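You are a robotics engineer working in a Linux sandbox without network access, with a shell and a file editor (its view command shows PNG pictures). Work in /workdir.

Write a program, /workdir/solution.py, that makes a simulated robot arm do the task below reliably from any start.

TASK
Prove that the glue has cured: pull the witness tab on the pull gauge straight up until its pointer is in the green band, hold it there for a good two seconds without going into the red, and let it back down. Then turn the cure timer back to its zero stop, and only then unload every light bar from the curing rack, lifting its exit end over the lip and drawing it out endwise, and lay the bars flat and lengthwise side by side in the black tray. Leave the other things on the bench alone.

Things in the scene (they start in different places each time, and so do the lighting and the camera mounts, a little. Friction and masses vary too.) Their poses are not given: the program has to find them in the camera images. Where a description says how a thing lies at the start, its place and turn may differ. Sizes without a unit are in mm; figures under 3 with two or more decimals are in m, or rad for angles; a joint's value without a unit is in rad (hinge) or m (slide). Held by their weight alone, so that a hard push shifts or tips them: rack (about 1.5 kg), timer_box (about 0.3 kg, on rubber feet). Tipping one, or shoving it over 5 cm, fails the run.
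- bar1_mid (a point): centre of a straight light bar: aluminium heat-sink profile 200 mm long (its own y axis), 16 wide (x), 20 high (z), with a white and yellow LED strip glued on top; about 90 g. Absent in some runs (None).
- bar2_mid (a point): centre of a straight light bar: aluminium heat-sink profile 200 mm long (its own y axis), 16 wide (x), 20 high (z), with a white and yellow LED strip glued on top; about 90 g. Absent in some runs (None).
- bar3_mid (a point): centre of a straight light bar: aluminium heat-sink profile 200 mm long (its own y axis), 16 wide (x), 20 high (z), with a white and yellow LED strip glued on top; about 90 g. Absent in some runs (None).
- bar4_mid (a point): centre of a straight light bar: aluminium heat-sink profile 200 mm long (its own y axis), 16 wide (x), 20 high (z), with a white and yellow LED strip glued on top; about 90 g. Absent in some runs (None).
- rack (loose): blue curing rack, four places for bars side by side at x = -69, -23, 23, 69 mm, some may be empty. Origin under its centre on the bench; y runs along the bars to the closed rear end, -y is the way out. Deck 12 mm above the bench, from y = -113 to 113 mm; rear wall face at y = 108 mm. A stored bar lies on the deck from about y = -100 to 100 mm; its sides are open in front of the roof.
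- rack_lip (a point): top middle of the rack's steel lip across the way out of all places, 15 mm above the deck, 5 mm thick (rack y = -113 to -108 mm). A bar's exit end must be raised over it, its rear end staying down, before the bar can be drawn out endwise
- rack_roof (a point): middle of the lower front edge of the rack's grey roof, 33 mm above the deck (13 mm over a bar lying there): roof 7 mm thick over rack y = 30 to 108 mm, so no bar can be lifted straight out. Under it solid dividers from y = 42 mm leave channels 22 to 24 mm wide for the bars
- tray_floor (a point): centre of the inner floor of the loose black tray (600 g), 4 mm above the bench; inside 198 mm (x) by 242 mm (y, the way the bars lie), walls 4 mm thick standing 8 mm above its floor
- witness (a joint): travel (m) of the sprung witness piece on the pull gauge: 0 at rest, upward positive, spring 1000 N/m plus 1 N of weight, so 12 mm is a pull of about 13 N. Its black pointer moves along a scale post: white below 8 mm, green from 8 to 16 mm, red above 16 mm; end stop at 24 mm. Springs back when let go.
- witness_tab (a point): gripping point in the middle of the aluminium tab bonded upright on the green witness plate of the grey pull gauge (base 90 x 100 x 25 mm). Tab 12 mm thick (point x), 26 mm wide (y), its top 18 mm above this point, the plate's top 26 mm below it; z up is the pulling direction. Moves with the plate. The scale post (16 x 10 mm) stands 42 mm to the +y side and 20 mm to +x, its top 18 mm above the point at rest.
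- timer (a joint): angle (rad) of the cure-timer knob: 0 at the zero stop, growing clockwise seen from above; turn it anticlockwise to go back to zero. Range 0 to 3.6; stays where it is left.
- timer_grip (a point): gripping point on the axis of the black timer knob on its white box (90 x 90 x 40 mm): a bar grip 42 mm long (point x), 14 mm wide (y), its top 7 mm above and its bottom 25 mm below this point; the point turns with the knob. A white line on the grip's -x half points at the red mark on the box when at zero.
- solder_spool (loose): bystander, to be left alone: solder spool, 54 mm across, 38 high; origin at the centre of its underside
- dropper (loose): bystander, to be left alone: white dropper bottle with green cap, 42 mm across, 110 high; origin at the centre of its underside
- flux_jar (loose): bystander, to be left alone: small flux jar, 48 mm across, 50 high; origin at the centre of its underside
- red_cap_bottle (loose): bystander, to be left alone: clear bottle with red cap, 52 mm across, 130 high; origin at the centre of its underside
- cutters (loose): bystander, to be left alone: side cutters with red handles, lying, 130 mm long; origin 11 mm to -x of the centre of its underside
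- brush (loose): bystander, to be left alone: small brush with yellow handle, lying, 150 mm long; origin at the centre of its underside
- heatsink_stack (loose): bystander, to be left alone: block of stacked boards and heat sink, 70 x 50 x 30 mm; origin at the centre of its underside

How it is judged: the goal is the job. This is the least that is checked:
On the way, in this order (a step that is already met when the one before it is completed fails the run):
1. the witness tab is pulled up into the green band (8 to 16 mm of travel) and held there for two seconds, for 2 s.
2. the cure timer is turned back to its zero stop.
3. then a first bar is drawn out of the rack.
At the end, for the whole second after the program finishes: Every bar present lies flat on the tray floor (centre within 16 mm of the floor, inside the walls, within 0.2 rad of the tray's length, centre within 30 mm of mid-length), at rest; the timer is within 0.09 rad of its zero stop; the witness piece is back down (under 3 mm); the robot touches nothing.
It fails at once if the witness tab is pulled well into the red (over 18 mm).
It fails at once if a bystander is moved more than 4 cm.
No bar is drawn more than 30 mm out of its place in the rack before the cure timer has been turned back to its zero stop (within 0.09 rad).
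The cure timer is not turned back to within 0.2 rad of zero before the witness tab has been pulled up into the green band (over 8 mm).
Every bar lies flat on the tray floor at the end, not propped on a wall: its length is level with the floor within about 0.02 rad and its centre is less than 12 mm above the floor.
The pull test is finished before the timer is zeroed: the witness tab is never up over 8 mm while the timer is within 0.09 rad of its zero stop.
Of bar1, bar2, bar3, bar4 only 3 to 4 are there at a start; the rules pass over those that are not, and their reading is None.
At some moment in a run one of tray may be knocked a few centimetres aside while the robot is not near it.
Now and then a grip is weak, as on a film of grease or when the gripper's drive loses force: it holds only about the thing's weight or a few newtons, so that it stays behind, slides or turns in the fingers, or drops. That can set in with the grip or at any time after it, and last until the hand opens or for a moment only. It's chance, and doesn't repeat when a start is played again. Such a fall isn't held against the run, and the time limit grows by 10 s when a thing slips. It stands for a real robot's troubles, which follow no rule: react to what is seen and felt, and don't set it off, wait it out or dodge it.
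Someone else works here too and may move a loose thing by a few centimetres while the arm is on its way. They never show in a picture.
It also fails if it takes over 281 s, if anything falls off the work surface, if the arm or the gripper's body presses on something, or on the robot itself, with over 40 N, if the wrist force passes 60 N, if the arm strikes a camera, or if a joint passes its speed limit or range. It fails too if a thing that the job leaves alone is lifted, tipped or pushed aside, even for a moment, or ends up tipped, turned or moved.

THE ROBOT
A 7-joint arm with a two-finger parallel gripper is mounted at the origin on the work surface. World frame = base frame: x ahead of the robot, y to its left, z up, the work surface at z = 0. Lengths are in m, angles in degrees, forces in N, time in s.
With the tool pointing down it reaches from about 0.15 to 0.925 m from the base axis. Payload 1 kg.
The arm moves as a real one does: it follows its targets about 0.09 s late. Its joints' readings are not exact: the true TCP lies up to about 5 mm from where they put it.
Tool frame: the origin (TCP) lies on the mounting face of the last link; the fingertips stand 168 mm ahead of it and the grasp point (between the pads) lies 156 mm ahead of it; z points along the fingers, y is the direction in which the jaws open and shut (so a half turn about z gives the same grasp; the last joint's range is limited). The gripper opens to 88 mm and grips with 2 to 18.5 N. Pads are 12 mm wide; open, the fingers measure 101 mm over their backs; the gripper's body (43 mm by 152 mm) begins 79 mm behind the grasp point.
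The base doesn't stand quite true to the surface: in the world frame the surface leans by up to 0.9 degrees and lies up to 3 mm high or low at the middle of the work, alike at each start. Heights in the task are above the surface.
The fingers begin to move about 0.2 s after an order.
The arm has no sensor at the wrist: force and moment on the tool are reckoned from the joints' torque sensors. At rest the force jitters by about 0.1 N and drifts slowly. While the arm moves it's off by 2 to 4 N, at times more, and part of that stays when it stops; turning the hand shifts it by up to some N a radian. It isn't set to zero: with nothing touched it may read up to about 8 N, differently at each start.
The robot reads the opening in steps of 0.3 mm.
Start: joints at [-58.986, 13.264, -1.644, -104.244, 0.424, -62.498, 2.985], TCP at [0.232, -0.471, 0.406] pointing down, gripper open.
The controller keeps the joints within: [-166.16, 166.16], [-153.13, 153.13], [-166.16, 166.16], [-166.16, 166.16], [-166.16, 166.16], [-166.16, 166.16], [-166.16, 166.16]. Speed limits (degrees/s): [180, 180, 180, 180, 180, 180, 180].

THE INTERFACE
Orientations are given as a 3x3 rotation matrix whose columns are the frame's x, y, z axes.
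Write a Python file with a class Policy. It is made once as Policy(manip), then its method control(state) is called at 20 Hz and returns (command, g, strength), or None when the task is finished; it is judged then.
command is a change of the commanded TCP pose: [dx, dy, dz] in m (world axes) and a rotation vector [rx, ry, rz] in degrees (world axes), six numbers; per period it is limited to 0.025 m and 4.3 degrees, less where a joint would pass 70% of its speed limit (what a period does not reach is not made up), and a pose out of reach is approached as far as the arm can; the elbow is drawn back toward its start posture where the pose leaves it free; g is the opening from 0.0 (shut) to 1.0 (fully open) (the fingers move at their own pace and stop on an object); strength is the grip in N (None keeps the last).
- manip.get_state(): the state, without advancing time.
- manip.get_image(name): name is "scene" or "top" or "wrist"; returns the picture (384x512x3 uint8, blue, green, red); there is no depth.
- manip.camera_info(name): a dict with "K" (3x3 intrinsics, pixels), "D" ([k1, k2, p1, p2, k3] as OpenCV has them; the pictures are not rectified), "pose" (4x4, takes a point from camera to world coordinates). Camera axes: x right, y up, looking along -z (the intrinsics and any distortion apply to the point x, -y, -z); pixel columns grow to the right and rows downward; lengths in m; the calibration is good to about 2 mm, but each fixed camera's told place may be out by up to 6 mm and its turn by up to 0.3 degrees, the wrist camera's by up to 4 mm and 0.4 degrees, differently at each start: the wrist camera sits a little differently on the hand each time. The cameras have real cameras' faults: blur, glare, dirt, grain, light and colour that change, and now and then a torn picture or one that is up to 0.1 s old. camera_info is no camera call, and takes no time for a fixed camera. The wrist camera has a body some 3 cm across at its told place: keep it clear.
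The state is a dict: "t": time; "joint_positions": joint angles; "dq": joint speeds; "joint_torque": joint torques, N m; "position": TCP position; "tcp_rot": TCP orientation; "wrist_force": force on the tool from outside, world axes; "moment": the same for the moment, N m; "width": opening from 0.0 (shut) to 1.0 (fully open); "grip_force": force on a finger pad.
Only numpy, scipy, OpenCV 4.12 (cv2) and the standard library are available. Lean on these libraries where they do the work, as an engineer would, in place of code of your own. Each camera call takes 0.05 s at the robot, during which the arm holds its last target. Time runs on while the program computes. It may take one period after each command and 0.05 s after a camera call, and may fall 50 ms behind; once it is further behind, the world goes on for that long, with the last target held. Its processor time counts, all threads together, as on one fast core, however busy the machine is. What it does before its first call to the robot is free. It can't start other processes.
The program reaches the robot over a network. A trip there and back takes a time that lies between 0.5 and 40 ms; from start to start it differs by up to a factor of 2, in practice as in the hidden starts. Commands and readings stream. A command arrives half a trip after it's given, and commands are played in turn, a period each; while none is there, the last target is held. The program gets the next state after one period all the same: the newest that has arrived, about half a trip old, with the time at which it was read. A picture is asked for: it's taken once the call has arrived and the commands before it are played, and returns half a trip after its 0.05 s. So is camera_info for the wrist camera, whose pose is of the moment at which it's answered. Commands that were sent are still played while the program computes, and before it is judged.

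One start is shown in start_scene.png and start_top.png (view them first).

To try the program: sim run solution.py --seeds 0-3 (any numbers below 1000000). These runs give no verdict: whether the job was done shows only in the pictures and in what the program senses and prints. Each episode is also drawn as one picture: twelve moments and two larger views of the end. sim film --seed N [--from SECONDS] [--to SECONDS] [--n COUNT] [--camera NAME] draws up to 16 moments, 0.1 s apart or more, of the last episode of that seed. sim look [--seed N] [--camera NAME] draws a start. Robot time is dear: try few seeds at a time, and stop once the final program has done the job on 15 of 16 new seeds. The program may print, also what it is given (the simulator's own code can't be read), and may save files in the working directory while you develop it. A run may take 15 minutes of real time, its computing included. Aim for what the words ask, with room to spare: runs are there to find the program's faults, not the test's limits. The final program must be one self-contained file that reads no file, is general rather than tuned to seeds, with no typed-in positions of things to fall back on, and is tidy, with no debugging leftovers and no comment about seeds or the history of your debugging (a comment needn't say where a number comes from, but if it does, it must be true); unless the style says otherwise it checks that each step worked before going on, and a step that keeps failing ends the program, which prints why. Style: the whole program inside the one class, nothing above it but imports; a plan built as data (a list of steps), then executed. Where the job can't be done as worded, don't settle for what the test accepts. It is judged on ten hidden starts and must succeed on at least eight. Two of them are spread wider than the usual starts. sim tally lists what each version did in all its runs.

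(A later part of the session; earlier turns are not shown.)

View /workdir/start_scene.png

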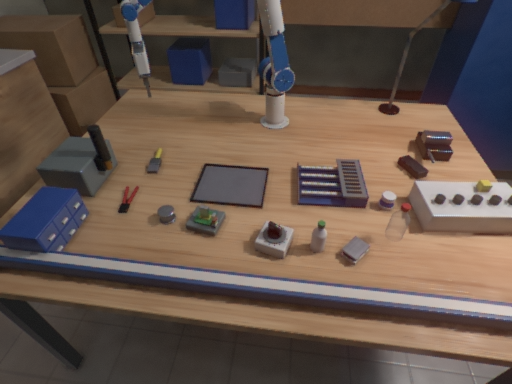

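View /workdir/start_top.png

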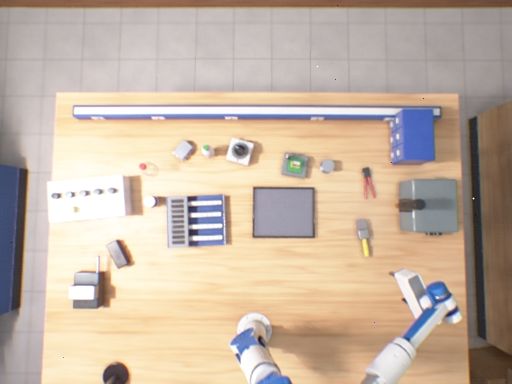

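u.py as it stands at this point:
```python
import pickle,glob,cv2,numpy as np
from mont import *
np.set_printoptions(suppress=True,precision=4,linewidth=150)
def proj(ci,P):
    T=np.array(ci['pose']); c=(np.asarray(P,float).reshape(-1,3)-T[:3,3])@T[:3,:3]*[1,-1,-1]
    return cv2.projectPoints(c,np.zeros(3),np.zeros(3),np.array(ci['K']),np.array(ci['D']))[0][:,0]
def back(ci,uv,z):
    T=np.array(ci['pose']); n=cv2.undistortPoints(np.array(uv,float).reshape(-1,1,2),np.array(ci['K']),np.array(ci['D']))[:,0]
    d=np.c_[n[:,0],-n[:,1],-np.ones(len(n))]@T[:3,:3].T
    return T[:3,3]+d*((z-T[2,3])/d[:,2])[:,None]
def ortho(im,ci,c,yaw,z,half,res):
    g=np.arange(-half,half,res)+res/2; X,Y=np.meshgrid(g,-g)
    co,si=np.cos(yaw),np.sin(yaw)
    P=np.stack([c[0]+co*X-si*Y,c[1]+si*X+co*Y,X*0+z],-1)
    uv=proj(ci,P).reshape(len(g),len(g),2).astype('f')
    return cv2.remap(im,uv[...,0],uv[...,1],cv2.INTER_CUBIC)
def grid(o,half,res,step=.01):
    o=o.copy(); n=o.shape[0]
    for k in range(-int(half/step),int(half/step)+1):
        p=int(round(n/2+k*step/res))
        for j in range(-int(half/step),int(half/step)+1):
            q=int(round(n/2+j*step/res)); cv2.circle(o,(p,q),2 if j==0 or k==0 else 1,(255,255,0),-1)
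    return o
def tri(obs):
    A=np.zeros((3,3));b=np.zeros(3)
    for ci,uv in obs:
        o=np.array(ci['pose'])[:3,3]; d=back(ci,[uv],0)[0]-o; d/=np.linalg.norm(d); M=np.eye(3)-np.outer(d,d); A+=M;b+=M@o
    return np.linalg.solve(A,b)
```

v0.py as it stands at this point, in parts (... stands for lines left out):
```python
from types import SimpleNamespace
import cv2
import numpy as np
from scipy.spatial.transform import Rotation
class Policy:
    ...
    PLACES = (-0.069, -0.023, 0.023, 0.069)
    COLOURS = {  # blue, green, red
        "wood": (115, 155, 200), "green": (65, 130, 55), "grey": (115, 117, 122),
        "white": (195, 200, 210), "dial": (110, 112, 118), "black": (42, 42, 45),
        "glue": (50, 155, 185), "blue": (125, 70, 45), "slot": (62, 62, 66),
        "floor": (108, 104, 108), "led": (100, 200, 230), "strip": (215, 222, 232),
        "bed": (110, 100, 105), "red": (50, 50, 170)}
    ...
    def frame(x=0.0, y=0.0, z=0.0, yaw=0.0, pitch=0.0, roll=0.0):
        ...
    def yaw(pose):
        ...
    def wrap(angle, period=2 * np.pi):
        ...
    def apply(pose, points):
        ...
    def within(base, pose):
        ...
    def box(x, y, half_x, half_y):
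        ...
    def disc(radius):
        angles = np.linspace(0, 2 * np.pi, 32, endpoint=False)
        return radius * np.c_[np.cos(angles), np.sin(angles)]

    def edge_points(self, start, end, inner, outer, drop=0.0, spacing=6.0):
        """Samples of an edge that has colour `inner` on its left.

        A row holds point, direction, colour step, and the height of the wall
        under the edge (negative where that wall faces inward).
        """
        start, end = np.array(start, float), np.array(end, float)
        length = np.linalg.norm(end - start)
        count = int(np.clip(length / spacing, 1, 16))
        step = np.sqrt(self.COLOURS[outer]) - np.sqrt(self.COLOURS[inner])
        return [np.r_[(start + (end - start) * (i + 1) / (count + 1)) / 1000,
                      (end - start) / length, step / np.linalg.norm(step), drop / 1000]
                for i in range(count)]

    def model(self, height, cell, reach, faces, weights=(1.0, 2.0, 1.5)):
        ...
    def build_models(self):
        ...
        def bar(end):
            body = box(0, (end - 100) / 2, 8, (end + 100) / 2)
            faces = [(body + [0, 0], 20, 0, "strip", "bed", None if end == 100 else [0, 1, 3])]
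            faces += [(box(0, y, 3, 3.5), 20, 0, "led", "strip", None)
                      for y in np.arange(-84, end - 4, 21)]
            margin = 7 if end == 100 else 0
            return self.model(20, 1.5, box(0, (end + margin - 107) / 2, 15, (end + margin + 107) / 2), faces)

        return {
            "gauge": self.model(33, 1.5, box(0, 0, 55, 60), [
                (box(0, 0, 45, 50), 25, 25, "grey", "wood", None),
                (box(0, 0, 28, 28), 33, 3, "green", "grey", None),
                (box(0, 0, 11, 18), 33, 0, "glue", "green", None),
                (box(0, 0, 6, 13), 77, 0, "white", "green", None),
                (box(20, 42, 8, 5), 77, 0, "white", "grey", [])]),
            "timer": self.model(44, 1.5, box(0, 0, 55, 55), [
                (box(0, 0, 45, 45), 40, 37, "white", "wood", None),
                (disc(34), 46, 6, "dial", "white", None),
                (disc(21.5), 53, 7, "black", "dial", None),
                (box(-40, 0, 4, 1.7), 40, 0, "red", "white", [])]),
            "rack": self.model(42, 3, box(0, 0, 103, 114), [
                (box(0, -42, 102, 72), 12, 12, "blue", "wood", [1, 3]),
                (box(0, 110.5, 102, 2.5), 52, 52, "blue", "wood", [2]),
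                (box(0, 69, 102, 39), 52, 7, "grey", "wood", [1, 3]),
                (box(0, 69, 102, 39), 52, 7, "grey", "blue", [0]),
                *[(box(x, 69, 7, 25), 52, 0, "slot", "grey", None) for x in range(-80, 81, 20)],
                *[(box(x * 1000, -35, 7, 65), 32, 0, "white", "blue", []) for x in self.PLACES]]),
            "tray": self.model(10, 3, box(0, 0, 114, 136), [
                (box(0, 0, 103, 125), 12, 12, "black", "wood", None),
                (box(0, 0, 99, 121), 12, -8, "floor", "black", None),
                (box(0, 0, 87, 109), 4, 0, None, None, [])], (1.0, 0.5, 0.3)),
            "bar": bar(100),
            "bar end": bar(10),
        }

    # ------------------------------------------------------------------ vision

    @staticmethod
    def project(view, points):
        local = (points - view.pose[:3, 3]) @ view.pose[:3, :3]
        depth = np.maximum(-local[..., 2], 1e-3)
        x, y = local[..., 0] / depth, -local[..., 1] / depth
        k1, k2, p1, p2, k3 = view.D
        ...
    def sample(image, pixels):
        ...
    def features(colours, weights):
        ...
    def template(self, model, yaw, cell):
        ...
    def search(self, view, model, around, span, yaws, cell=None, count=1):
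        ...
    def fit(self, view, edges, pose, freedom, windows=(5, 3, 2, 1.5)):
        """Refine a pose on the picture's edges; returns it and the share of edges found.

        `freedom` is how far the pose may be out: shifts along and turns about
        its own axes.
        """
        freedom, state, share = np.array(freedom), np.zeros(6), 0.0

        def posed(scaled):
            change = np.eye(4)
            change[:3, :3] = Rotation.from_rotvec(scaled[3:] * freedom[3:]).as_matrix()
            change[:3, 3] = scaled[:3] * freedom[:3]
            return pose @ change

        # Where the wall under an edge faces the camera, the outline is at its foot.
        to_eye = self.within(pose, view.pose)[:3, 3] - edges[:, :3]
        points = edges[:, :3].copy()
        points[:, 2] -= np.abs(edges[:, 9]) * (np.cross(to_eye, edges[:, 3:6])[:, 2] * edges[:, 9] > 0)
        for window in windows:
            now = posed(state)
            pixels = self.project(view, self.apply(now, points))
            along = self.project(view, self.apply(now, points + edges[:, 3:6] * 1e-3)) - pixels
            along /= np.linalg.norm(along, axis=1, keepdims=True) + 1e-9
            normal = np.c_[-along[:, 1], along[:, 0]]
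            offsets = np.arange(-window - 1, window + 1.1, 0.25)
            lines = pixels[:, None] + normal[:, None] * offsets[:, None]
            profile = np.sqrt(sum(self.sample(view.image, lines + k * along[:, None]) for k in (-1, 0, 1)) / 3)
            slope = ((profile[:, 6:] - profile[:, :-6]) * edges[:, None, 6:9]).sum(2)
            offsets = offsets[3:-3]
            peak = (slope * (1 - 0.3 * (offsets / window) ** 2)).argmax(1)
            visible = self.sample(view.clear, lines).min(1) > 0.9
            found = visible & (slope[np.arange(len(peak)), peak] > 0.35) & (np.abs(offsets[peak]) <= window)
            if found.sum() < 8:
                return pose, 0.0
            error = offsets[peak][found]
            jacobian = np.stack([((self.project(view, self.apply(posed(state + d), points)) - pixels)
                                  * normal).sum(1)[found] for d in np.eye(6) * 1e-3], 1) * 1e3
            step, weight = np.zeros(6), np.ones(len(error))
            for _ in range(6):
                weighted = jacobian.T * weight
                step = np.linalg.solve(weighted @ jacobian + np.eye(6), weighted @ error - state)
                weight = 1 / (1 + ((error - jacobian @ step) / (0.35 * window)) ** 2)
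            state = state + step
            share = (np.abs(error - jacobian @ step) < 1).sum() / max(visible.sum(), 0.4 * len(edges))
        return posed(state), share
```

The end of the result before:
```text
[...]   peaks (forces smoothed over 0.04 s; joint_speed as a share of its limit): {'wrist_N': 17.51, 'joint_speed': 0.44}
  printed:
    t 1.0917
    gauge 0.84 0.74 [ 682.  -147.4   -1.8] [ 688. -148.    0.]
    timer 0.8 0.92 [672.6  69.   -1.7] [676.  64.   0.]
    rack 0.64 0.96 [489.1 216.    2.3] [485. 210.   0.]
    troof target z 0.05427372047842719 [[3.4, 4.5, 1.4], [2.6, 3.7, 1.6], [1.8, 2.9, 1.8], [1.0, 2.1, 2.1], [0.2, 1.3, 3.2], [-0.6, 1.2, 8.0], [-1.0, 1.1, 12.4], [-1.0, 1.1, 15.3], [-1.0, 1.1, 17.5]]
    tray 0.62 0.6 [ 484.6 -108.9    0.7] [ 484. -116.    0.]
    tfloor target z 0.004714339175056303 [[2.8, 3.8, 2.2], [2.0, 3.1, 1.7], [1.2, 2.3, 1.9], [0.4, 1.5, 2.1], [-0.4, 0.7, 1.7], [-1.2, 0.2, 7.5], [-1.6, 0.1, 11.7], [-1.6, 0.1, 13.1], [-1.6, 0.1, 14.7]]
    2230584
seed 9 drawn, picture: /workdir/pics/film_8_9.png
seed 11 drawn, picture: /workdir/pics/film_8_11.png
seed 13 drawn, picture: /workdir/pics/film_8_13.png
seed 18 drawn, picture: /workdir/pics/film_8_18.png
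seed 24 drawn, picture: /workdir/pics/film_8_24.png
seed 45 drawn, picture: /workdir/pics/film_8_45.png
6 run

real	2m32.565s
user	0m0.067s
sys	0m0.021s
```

```bash
cd /workdir; cat > ov.py <<'E'
from u import *
from v0 import *
P=Policy(); M=P.build_models()
ims=[]
for f in sorted(glob.glob('d/ex3*')):
    rec,G=pickle.load(open(f,'rb'))
    for tag,im,ci,st in rec:
        if tag in('gauge','timer','rack','tray','rack2'):
            o=im.copy()
            if tag=='tray':
              for u,v in proj(ci,P.apply(G[tag],M[tag].edges[:,:3])): o[int(round(v))%384,int(round(u))%512]=(255,255,0)
            ims.append(o[:330,56:456])
mont(ims,'m.png',5)
E
cat head.txt consts0.txt vision.txt > v0.py; python3 ov.py; ls d
```

View /workdir/m.png

```text
ex1_207725.pkl
ex2_208877.pkl
ex3_2223399.pkl
ex3_2223540.pkl
ex3_2223732.pkl
ex3_2223754.pkl
ex3_2230584.pkl
ex3_2230648.pkl
mount0.pkl
```

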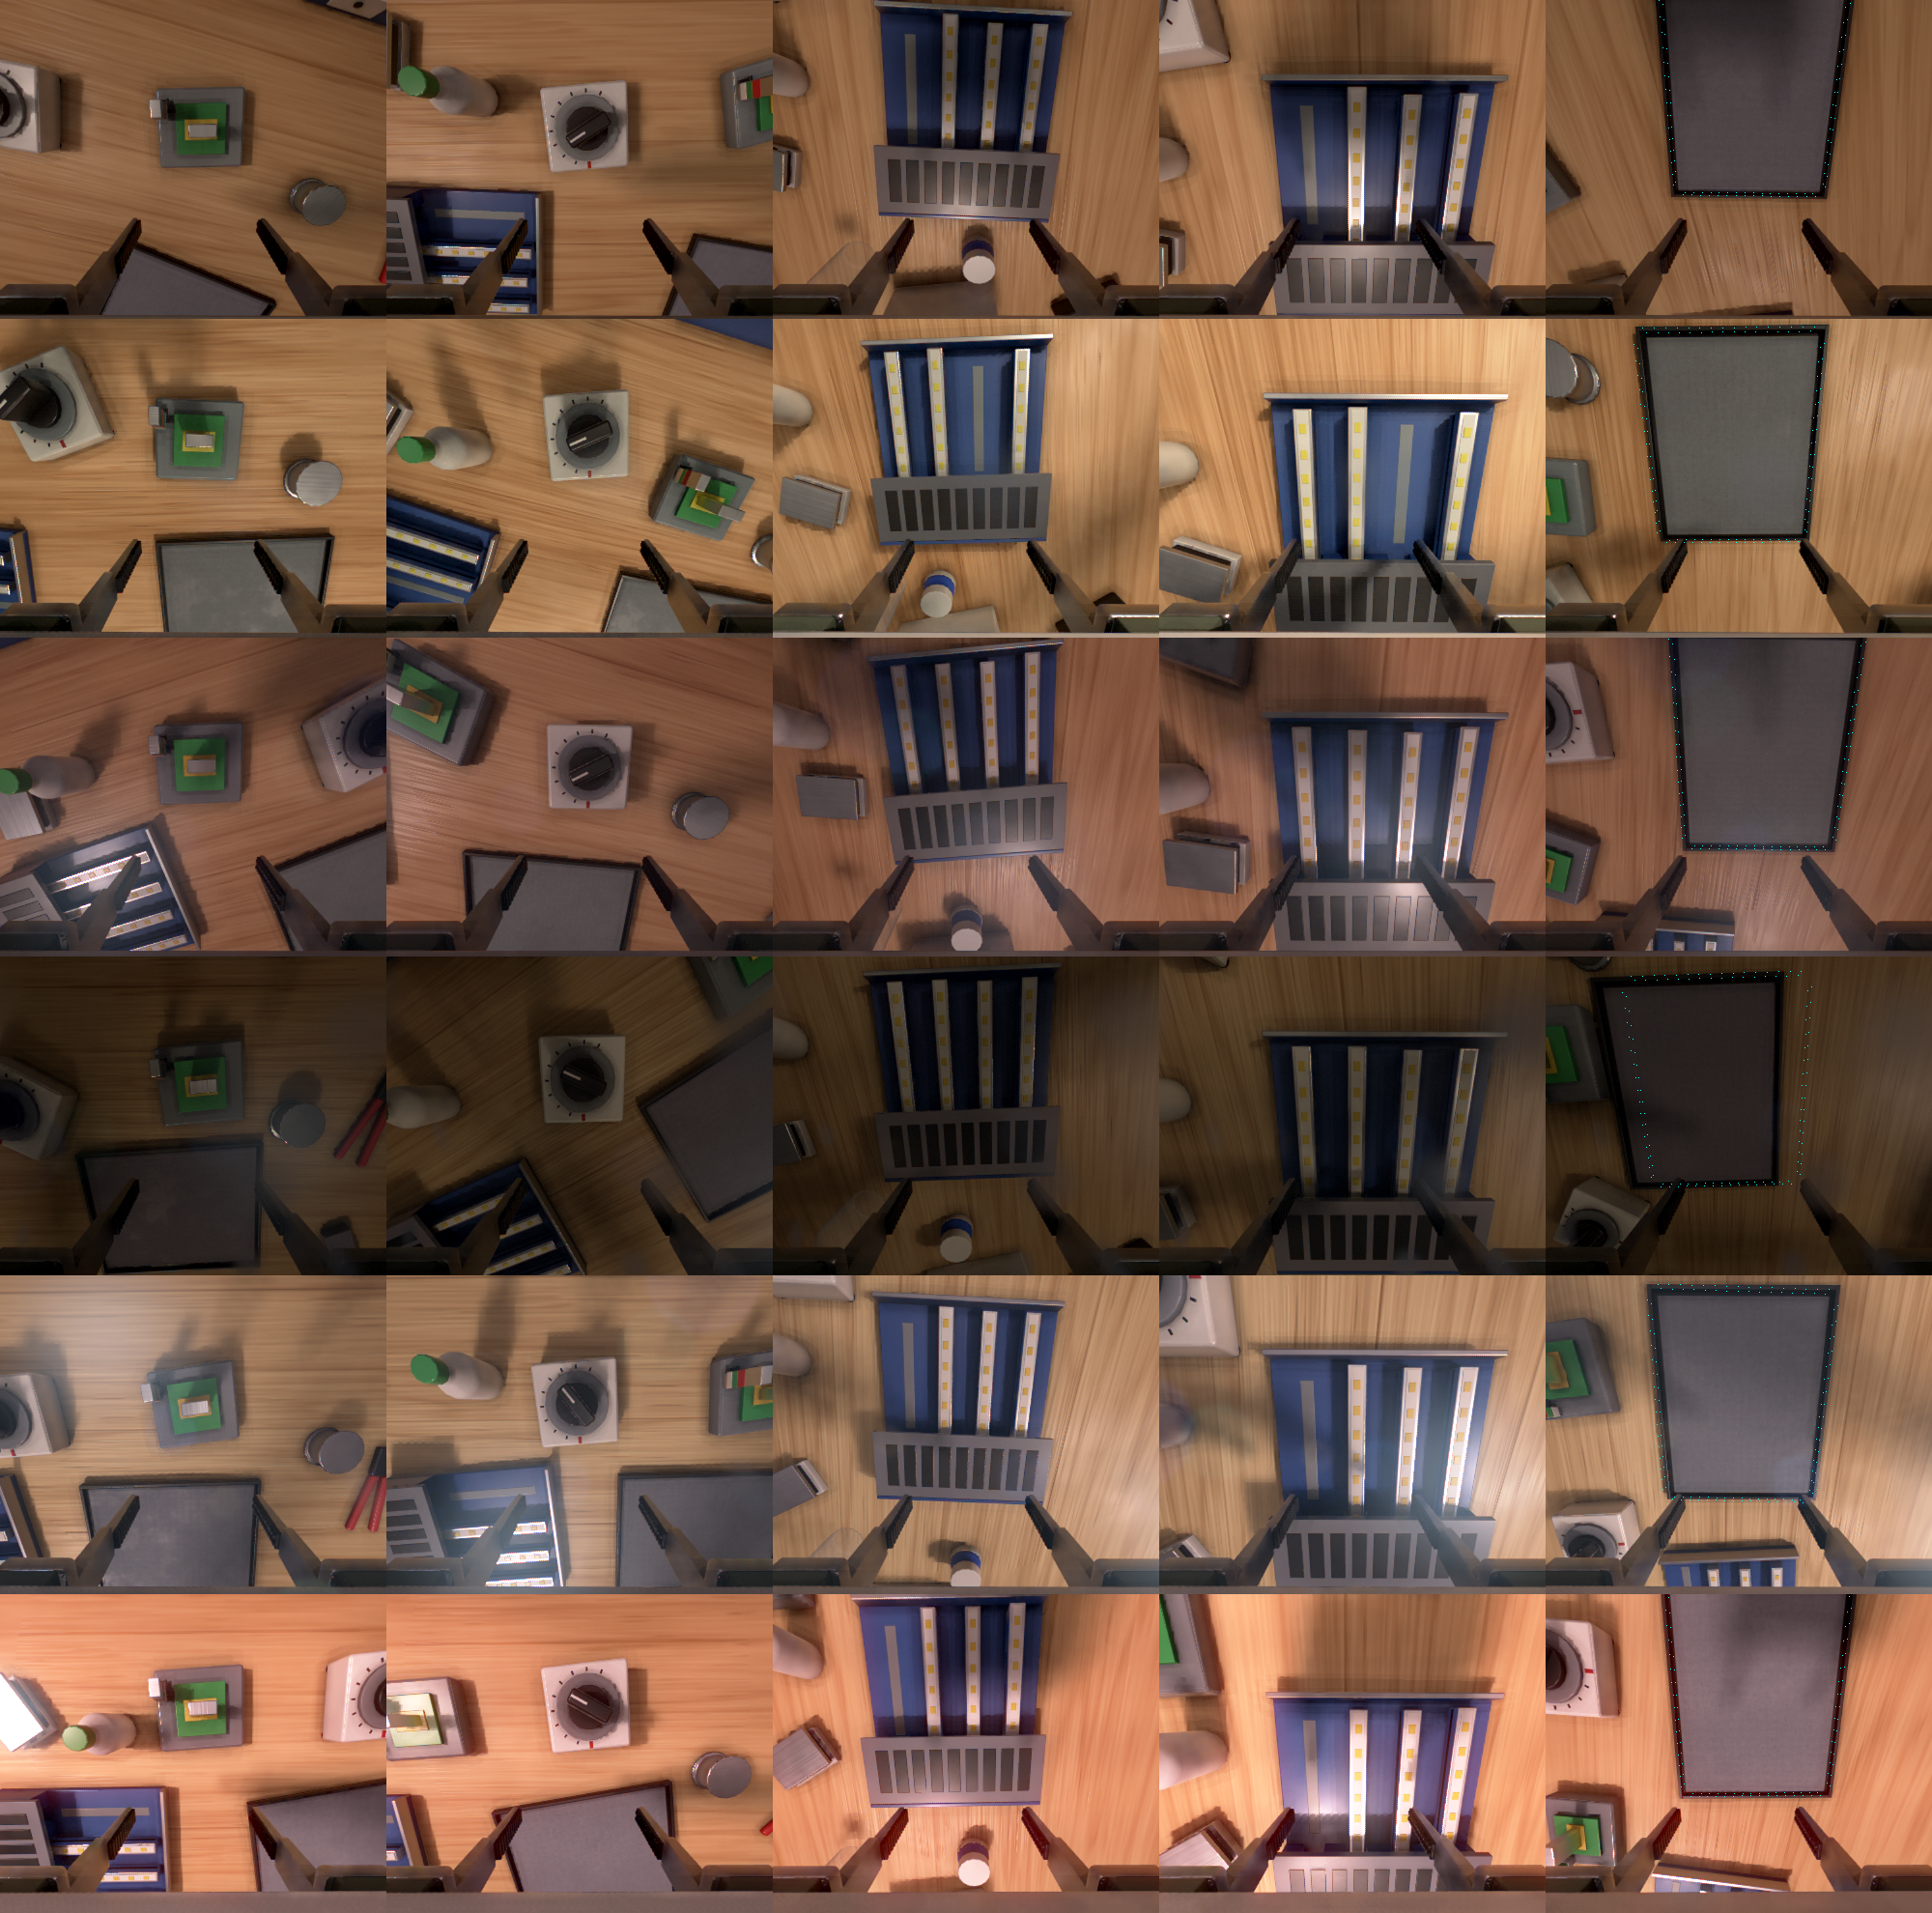

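```bash
cd /workdir; cat > ov2.py <<'E'
from u import *
from v0 import *
P=Policy(); M=P.build_models()
ims=[]
for f in ['d/ex3_2223540.pkl','d/ex3_2230584.pkl']:
    rec,G=pickle.load(open(f,'rb'))
    for tag,im,ci,st in rec:
        if tag=='tray':
          T=G['tray']; print(P.within(T,ci['pose'])[:3,3])
          for z in (.012,.004):
            s=np.arange(-135,136.)
            for ax in (0,1):
              pts=np.zeros((len(s),21,3)); pts[...,ax]=s[:,None]/1e3; pts[...,1-ax]=np.linspace(-.04,.04,21); pts[...,2]=z
              pr=cv2.remap(im,proj(ci,P.apply(T,pts)).reshape(len(s),21,2).astype('f'),None,1).mean((1,2)).round().astype(int)
              a=88 if ax==0 else 110
              print(z,ax,a,pr[135+a:135+a+20],pr[::-1][135+a:135+a+20])
          ims.append(grid(ortho(im,ci,T[:2,3],P.yaw(T),T[2,3]+.012,.14,.0004),.14,.0004))
        if tag=='rack2':
          T=G['rack']; ims.append(grid(ortho(im,ci,P.apply(T,[0,-.045,0])[:2],P.yaw(T),T[2,3]+.032,.0875,.00025),.0875,.00025))
mont([i[:700,:700] for i in ims],'m.png',2)
E
python3 ov2.py
```

View /workdir/m.png

```text
[-0.0098 -0.0051  0.2754]
0.012 0 88 [66 42 29 26 22 12  8 22 43 41 37 31 35 42 51 68 87 95 96 98] [87 86 86 85 85 85 85 80 61 30 15 13  9  6 11 36 61 66 69 86]
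0.012 1 110 [ 81  79  73  47  22  15   8   4   4  14  23  28  38  66 101 105 105 107 114 119] [82 80 78 76 75 76 72 36  9  2  0  0  1 18 32 31 35 71 94 96]
0.004 0 88 [79 79 77 65 42 29 26 23 13  8 18 40 42 38 33 33 39 46 60 79] [88 88 87 86 87 86 85 85 86 83 75 49 23 14 12  8  6 14 41 63]
0.004 1 110 [ 78  78  80  81  81  77  65  34  19  13   6   4   6  16  23  30  40  71 102 105] [86 84 83 82 81 79 77 75 75 75 53 16  5  1  0  0  6 26 32 31]
[ 0.0021 -0.0078  0.2744]
0.012 0 88 [ 90  79  60  48  44  42  40  41  50  56  56  56  62  72  76  79  87 103 122 132] [88 88 87 86 86 82 75 60 45 38 36 33 32 36 46 57 64 70 83 94]
0.012 1 110 [104 101  86  58  38  31  29  30  35  46  56  62  75 100 120 124 125 129 135 140] [76 76 73 71 70 70 63 49 38 34 31 31 33 42 49 49 50 63 78 84]
0.004 0 88 [91 91 91 87 73 55 46 44 41 39 42 51 56 56 56 62 72 76 79 86] [91 89 88 88 88 87 86 85 82 74 59 45 38 36 33 32 35 45 56 62]
0.004 1 110 [103 103 104 105 104  98  77  50  35  30  29  30  36  47  57  63  76 101 120 124] [79 78 77 76 75 73 71 70 70 66 54 40 35 32 31 31 37 46 49 49]
```

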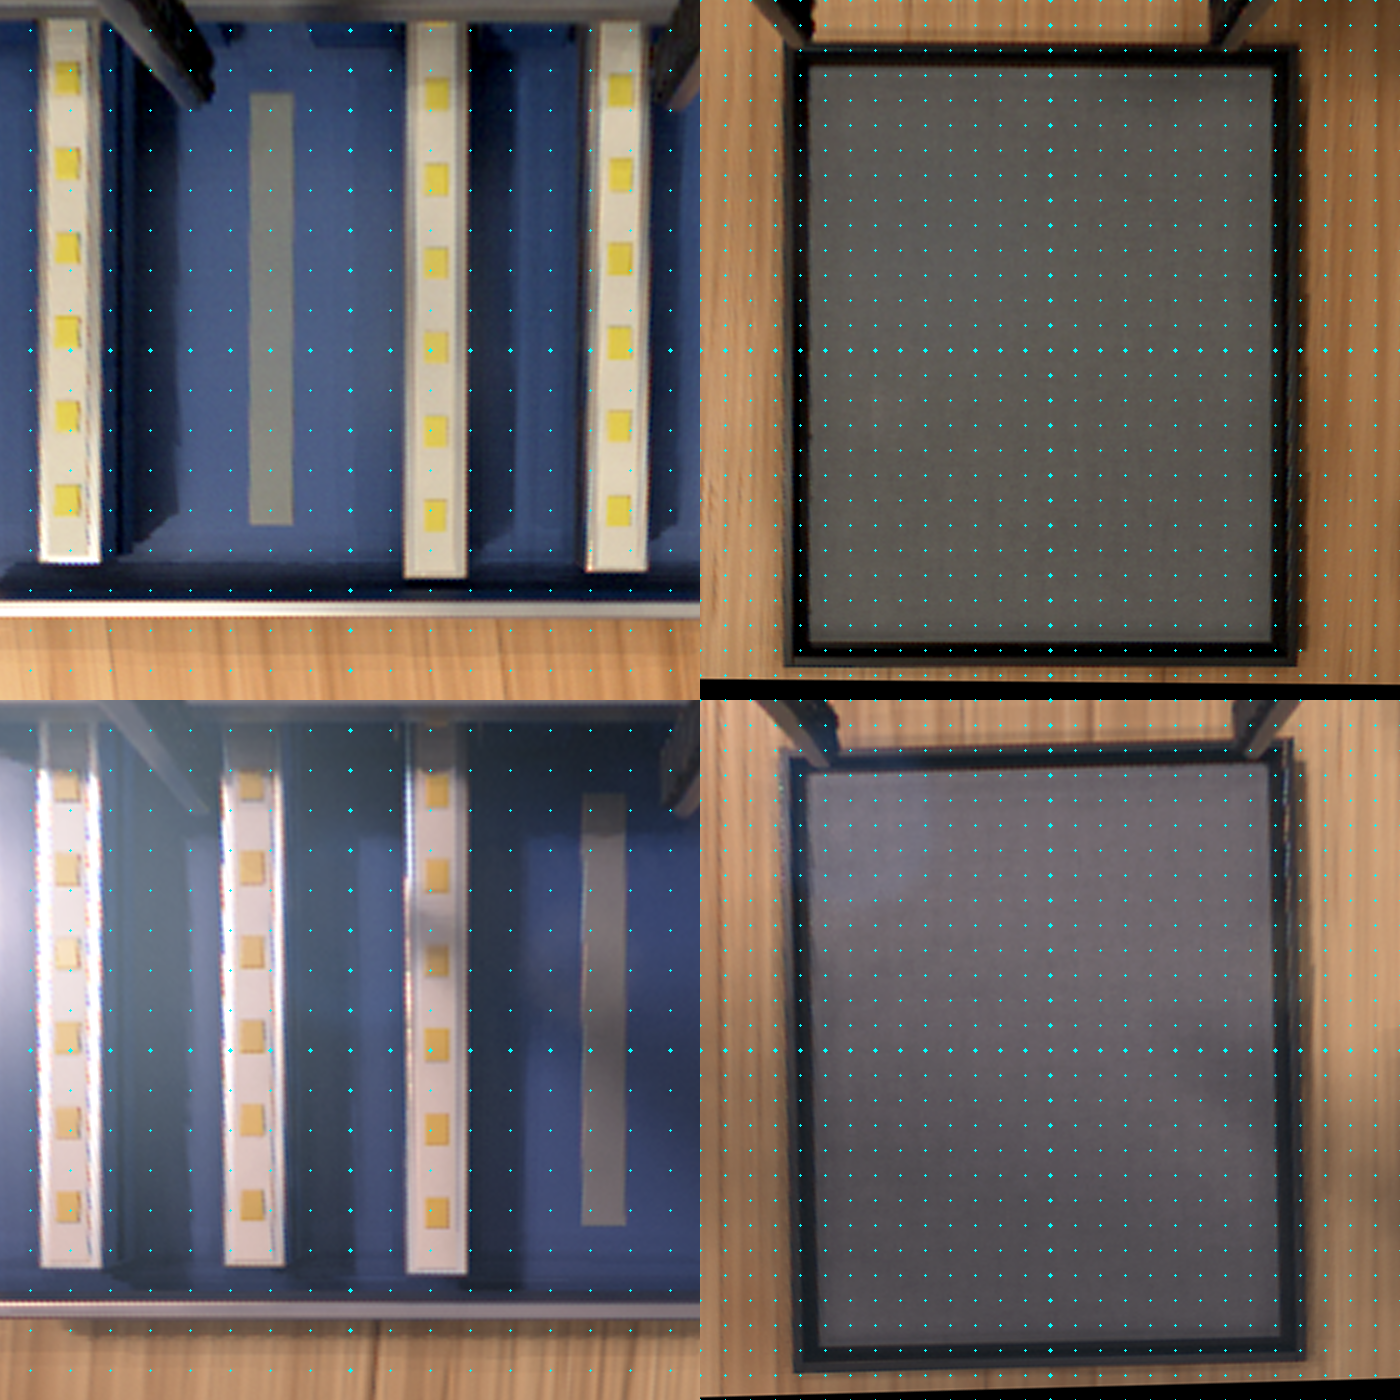

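```bash
cd /workdir; cat > fin.py <<'E'
from u import *
from scipy.spatial.transform import Rotation as Ro
r=pickle.load(open(glob.glob('d/ex2*')[0],'rb'))[3:]
_,im,ci,st=r[0]
H=np.eye(4);H[:3,:3]=st['tcp_rot']*[1,-1,-1];H[:3,3]=st['position']-H[:3,2]*.156
C=np.linalg.inv(H)@ci['pose']; print(C)
C[:3,3]+=[.0042,.0014,-.002]; C[:3,:3]=C[:3,:3]@Ro.from_rotvec([-.15,0,-.25],degrees=True).as_matrix()
def bp(X,Y,ax,val):
    u,v=X/6+109.5,Y/6+214.5; d=C[:3,:3]@[(u-255.5)/214.81,-(v-191.5)/214.81,-1]; o=C[:3,3]*1e3
    if ax==1: val*=np.sign(d[1])
    return (o+d*(val-o[ax])/d[ax]).round(1)
for n,l,rr,ax,val in [('outer0',(495,88),(1310,82),0,6),('outer1',(350,288),(1483,287),0,6),('tip',(512,79),(1295,78),2,-12),('padv0',(546,95),(1262,100),1,44),('padv1',(551,165),(1259,155),1,44),('in1',(435,415),(1410,413),1,44),('sh',(340,292),(1505,289),0,10),('lo0',(315,298),(1525,295),0,10),('lo1',(155,510),(1720,508),0,10),('li0',(395,465),(1440,455),0,-10),('li1',(300,685),(1560,678),0,-10),('car',(100,500),(1760,492),0,20)]:
    print(n,bp(*l,ax,val),bp(*rr,ax,val))
E
python3 fin.py
```

```text
[[ 0.0011  0.9613  0.2756  0.0725]
 [-1.      0.0014 -0.0007  0.0025]
 [-0.0011 -0.2756  0.9613  0.1354]
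 [ 0.      0.      0.      1.    ]]
outer0 [  6.   51.  -11.3] [  6.  -49.6 -12.3]
outer1 [ 6.  52.7 30.1] [  6.  -51.7  30.4]
tip [  6.9  49.  -12. ] [  6.7 -47.6 -12. ]
padv0 [ 6.4 44.  -8.4] [  3.4 -44.  -12.7]
padv1 [-2.8 44.  -8.1] [ -3.9 -44.  -12. ]
in1 [-3.6 44.  35.4] [ -3.5 -44.   35.6]
sh [10.  50.5 36.5] [ 10.  -50.3  36.5]
lo0 [10.  52.3 37.3] [ 10.  -51.6  37.4]
lo1 [10.  53.2 61.3] [ 10.  -53.2  61.5]
li0 [-10.   48.7  34.3] [-10.  -48.4  33.3]
li1 [-10.   47.7  57.1] [-10.  -47.6  56.8]
car [20.  49.5 71.3] [ 20.  -47.8  71. ]
```

```bash
cd /workdir; python3 - <<'E'
s=open('vision.txt').read()
s=s.replace('(box(0, 0, 99, 121), 12, -8, "floor", "black", None)','(box(0, 0, 95, 117), 4, 0, "floor", "black", None)').replace('box(0, 0, 87, 109)','box(0, 0, 84, 106)')
s=s.replace('''A row holds point, direction, colour step, and the height of the wall
        under the edge (negative where that wall faces inward).''','''A row holds point, direction, colour step, and the height of the wall
        under the edge.''').replace("points[:, 2] -= np.abs(edges[:, 9]) * (np.cross(to_eye, edges[:, 3:6])[:, 2] * edges[:, 9] > 0)","points[:, 2] -= edges[:, 9] * (np.cross(to_eye, edges[:, 3:6])[:, 2] > 0)")
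s=s.replace('box(0, y, 3, 3.5)','box(0, y, 3, 3.7)').replace("body + [0, 0]","body")
s=s.replace('''    # ------------------------------------------------------------------ vision
''','''    def finger_edges(self):
        """Outline of the open fingers in the hand frame, as the wrist camera sees it."""
        edges = []
        for start, end in self.FINGER_OUTLINE:
            edges += self.edge_points(start, end, "black", "wood", spacing=1.2)
            edges += self.edge_points(np.multiply(end, [1, -1, 1]), np.multiply(start, [1, -1, 1]),
                                      "black", "wood", spacing=1.2)
        return np.array(edges)

    # ------------------------------------------------------------------ vision

    def picture(self, camera):
        """A picture with its camera, evened out in brightness and colour."""
        image = self.manip.get_image(camera).astype(np.float32)
        info = self.manip.camera_info(camera)
        bench = np.percentile(image[100:300:4, 60:450:4] if camera == "top" else image[:290:4, ::4], 65, (0, 1))
        image = cv2.GaussianBlur(image * np.float32(155 / bench.mean()), (0, 0), 0.6)
        view = SimpleNamespace(image=image, pose=np.array(info["pose"]), K=np.array(info["K"]),
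                               D=np.array(info["D"]), clear=np.ones(image.shape[:2], np.float32))
        if camera == "wrist":
            view.pose = view.pose @ self.mount_fix
            view.hand = self.hand()
        return view

    def hide(self, view, pose, *ranges):
        """Mark what lies behind a box (x, y and z ranges in mm) as not seen."""
        corners = np.stack(np.meshgrid(*ranges), -1).reshape(-1, 3) / 1000
        pixels = self.project(view, self.apply(pose, corners))
        cv2.fillConvexPoly(view.clear, cv2.convexHull(np.round(pixels).astype(np.int32)), 0)

    def look(self):
        """A wrist picture with the gripper masked out."""
        view = self.picture("wrist")
        half = self.gap() * 500
        for side in (1, -1):
            self.hide(view, view.hand, (-6, 8), (side * (half - 1), side * (half + 10)), (-14, 38))
            self.hide(view, view.hand, (-12, 12), (side * (half + 2), side * (half + 12)), (32, 80))
            self.hide(view, view.hand, (-22, 22), (side * (half - 1), side * (half + 32)), (69, 80))
        self.hide(view, view.hand, (-23, 23), (-90, 90), (77, 110))
        return view
''')
open('vision.txt','w').write(s)
E
cat >> consts0.txt <<'E'
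    FINGER_OUTLINE = (  # edges of the finger on +y, the finger to their left
        ((6, 50.3, -11), (6, 52.2, 29)), ((-3.5, 44, 35), (-3.5, 44, -9)),
        ((6.8, 46.5, -12), (6.8, 50.2, -12)), ((10, 48.8, 36.5), (10, 52.4, 36.5)),
        ((10, 52, 38), (10, 53.2, 60)), ((-10, 47.7, 56), (-10, 48.5, 35)),
        ((20, 48, 71.2), (20, 58, 71.2)))
    GRASP_DEPTH=.156; FULL_OPENING=.088
E
cat head.txt consts0.txt vision.txt motion.txt > v0.py; cat > t_cal.py <<'E'
from u import *
from v0 import *
P=Policy(); M=P.build_models(); FE=P.finger_edges()
def setup(x):
    P.manip=SimpleNamespace(get_image=lambda n:x[1],camera_info=lambda n:x[2]); P.state=x[3]
ims=[]
for f in sorted(glob.glob('d/ex3*')):
    rec,G=pickle.load(open(f,'rb')); print(f); fx=[]
    for x in rec:
        if x[0] in('start','gauge','timer','rack','tray'):
            setup(x); P.mount_fix=np.eye(4); v=P.picture('wrist')
            p,sh=P.fit(v,FE,v.hand,[.003,.003,.003,.003,.003,.005],(8,5,3,2,1.5,1.5))
            d=P.within(v.hand,p); fx.append(P.within(v.pose,v.hand@P.within(p,v.pose)))
            print('  ',x[0],round(sh,2),(d[:3,3]*1e3).round(1),Rotation.from_matrix(d[:3,:3]).as_rotvec(degrees=True).round(2))
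            if x[0]=='start':
                P.mount_fix=fx[0]; v=P.look()
                o=cv2.resize((v.image*(.6+.4*v.clear[...,None])).clip(0,255).astype('u1'),None,fx=3,fy=3)
                for a,b in P.project(v,P.apply(v.hand,FE[:,:3]))*3+1: cv2.circle(o,(int(a),int(b)),1,(255,255,0),-1)
                ims.append(o[600:1080,250:1280])
    for fix in (np.eye(4),fx[0]):
      P.mount_fix=fix; cs=[]; Z={}
      for x in rec:
        if x[0] in('timer2','gauge','timer','rack','tray','rack2'):
            setup(x); v=P.look(); n=x[0].strip('2')
            sc,p=P.search(v,M[n],G[n],(.04,.04) if n=='tray' else (.01,.01),np.radians(np.arange(-6,7,3)))[0]; p[2,3]=0
            p,sh=P.fit(v,M[n].edges,p,[.01,.01,.005,0,0,.1],(5,4,3,2,1.5)); Z[x[0]]=(round(float(p[2,3]*1e3),1),round(float(sh),2))
            if x[0]=='timer2': cs.append((p[:3,3],v.hand[:3,0],v.hand[:3,1]))
        if x[0] in('troof','tfloor'): Z[x[0]]=round(float((x[1][2,3]+x[2][-1][1]-(.052 if x[0]=='troof' else .004))*1e3),1)
      A=np.vstack([np.c_[np.eye(2),c[1][:2],c[2][:2]] for c in cs]); b=np.concatenate([c[0][:2] for c in cs]); s=np.linalg.lstsq(A,b)[0]
      print(' hand xy err',(s[2:]*1e3).round(1),'res',((A@s-b)*1e3).round(1),Z)
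mont(ims,'m.png',2)
E
python3 t_cal.py
```

View /workdir/m.png

```text
d/ex3_2223399.pkl
   start 0.99 [-1.7 -1.9  2.9] [-0.11 -0.14 -0.05]
   gauge 0.75 [-1.9 -1.9 -0.5] [-0.1  -0.09 -0.2 ]
   timer 0.65 [-2.1 -2.1 -5. ] [-0.09  0.   -0.14]
   rack 0.85 [-1.9 -1.8  1.8] [-0.1  -0.07 -0.05]
   tray 0.85 [-1.9 -1.9 -0.2] [-0.11 -0.1  -0.18]
 hand xy err [-1.5 -2.1] res [ 0.1  0.1 -0.  -0.1 -0.1  0.1] {'gauge': (0.4, 0.79), 'timer': (1.8, 0.94), 'timer2': (0.9, 0.91), 'rack': (5.2, 0.68), 'rack2': (3.5, 0.89), 'troof': 3.6, 'tray': (4.6, 0.82), 'tfloor': 0.5}
 hand xy err [-0.  -0.1] res [ 0.1  0.1 -0.  -0.1 -0.1  0.1] {'gauge': (-2.3, 0.8), 'timer': (-1.1, 0.94), 'timer2': (-1.8, 0.92), 'rack': (2.3, 0.68), 'rack2': (1.1, 0.94), 'troof': 3.6, 'tray': (1.5, 0.82), 'tfloor': 0.5}
d/ex3_2223540.pkl
   start 0.97 [-4.8 -0.9 -0.4] [-0.12 -0.08 -0.08]
   gauge 0.97 [-4.8 -0.9 -0.5] [-0.11 -0.05 -0.1 ]
   timer 0.87 [-4.8 -1.1 -0.9] [-0.14 -0.05 -0.23]
   rack 0.85 [-5.1 -1.  -4.3] [-0.15  0.03 -0.21]
   tray 0.95 [-4.8 -0.9 -0.5] [-0.17 -0.05 -0.03]
 hand xy err [-5.4 -1.4] res [ 0.1 -0.1 -0.2  0.   0.1  0.1] {'gauge': (-2.0, 0.84), 'timer': (-2.1, 0.95), 'timer2': (-2.5, 0.88), 'rack': (2.9, 0.71), 'rack2': (2.7, 0.88), 'troof': 3.6, 'tray': (1.7, 0.79), 'tfloor': 0.4}
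 hand xy err [-0.8 -0.4] res [ 0.1 -0.1 -0.1  0.   0.1  0.1] {'gauge': (-1.7, 0.83), 'timer': (-1.8, 0.93), 'timer2': (-2.1, 0.89), 'rack': (3.0, 0.95), 'rack2': (3.1, 0.93), 'troof': 3.6, 'tray': (2.0, 0.8), 'tfloor': 0.4}
d/ex3_2223732.pkl
   start 0.99 [-1.7 -1.4  2.1] [-0.05 -0.16  0.09]
   gauge 0.81 [-1.8 -1.4  2.1] [-0.02 -0.1   0.08]
   timer 0.94 [-1.8 -1.4  2. ] [-0.08 -0.13  0.13]
   rack 1.0 [-1.8 -1.4  2. ] [-0.06 -0.13  0.11]
   tray 0.87 [-1.7 -1.4  1.9] [-0.05 -0.12  0.01]
 hand xy err [-1.5 -1.5] res [ 0.1 -0.1 -0.3  0.   0.2  0.1] {'gauge': (1.6, 0.84), 'timer': (-0.5, 0.88), 'timer2': (-0.7, 0.91), 'rack': (4.5, 0.99), 'rack2': (2.4, 0.84), 'troof': 3.4, 'tray': (3.2, 0.93), 'tfloor': 0.7}
 hand xy err [-0. -0.] res [ 0.1 -0.2 -0.3  0.1  0.2  0.1] {'gauge': (-0.4, 0.84), 'timer': (-2.7, 0.88), 'timer2': (-2.8, 0.89), 'rack': (2.3, 0.67), 'rack2': (0.7, 0.86), 'troof': 3.4, 'tray': (0.8, 0.93), 'tfloor': 0.7}
d/ex3_2223754.pkl
   start 0.89 [-4.1 -0.4  1.5] [-0.05 -0.06 -0.12]
   gauge 0.74 [-4.2 -0.4 -5.3] [-0.07 -0.01 -0.17]
   timer 0.57 [-3.   0.4 -3.8] [-0.05 -0.01 -0.11]
   rack 0.96 [-4.  -0.3  3.5] [-0.01 -0.03 -0.06]
   tray 0.78 [-4.3 -0.5 -5.3] [-0.04 -0.01 -0.22]
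 hand xy err [-4.1 -0.4] res [ 0.1 -0.1 -0.2 -0.   0.1  0.1] {'gauge': (3.6, 0.82), 'timer': (2.3, 0.92), 'timer2': (1.3, 0.9), 'rack': (6.2, 0.92), 'rack2': (4.3, 0.89), 'troof': 3.4, 'tray': (4.8, 0.79), 'tfloor': 0.4}
 hand xy err [-0.1  0.1] res [ 0.1 -0.1 -0.2 -0.   0.1  0.1] {'gauge': (2.0, 0.84), 'timer': (0.7, 0.92), 'timer2': (-0.2, 0.91), 'rack': (4.7, 0.67), 'rack2': (3.3, 0.98), 'troof': 3.4, 'tray': (3.3, 0.83), 'tfloor': 0.4}
d/ex3_2230584.pkl
   start 0.99 [-3.7  0.5 -0.3] [-0.09 -0.06 -0.07]
   gauge 0.95 [-3.7  0.4 -0.2] [-0.14 -0.07 -0.  ]
   timer 0.76 [-3.7  0.3  0.5] [-0.15 -0.08 -0.19]
   rack 0.98 [-3.7  0.4 -0.3] [-0.12 -0.04 -0.06]
   tray 0.91 [-3.7  0.5 -0.3] [-0.1  -0.1  -0.01]
 hand xy err [-4.1  0.2] res [ 0.2 -0.  -0.2 -0.2  0.   0.2] {'gauge': (-1.3, 0.73), 'timer': (-1.6, 0.92), 'timer2': (-2.3, 0.84), 'rack': (2.2, 0.95), 'rack2': (1.1, 0.91), 'troof': 3.3, 'tray': (1.2, 0.98), 'tfloor': 0.8}
 hand xy err [-0.4 -0.1] res [ 0.2  0.  -0.2 -0.2  0.   0.2] {'gauge': (-0.7, 0.73), 'timer': (-1.4, 0.92), 'timer2': (-1.9, 0.82), 'rack': (2.5, 0.95), 'rack2': (1.7, 0.87), 'troof': 3.3, 'tray': (1.3, 0.98), 'tfloor': 0.8}
d/ex3_2230648.pkl
   start 0.97 [ 1.3  3.2 -0.5] [ 0.01 -0.11  0.27]
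   gauge 0.82 [1.2 2.6 1.9] [-0.12 -0.03 -0.34]
   timer 0.87 [ 1.1  3.  -0.8] [-0.09 -0.    0.11]
   rack 0.99 [ 1.3  3.2 -0.4] [ 0.01 -0.09  0.27]
   tray 0.95 [ 1.3  3.2 -0.4] [ 0.   -0.09  0.28]
 hand xy err [1.2 3.6] res [-0.   0.1  0.1 -0.1 -0.1 -0. ] {'gauge': (0.7, 0.7), 'timer': (-2.8, 0.94), 'timer2': (-3.7, 0.94), 'rack': (2.0, 0.53), 'rack2': (-0.6, 0.42), 'troof': 3.3, 'tray': (0.6, 1.0), 'tfloor': 0.6}
 hand xy err [-0.2  0.4] res [-0.   0.1  0.1 -0.1 -0.1 -0. ] {'gauge': (1.0, 0.69), 'timer': (-2.5, 0.93), 'timer2': (-3.2, 0.94), 'rack': (2.4, 0.52), 'rack2': (-0.2, 0.26), 'troof': 3.3, 'tray': (0.9, 1.0), 'tfloor': 0.6}
```

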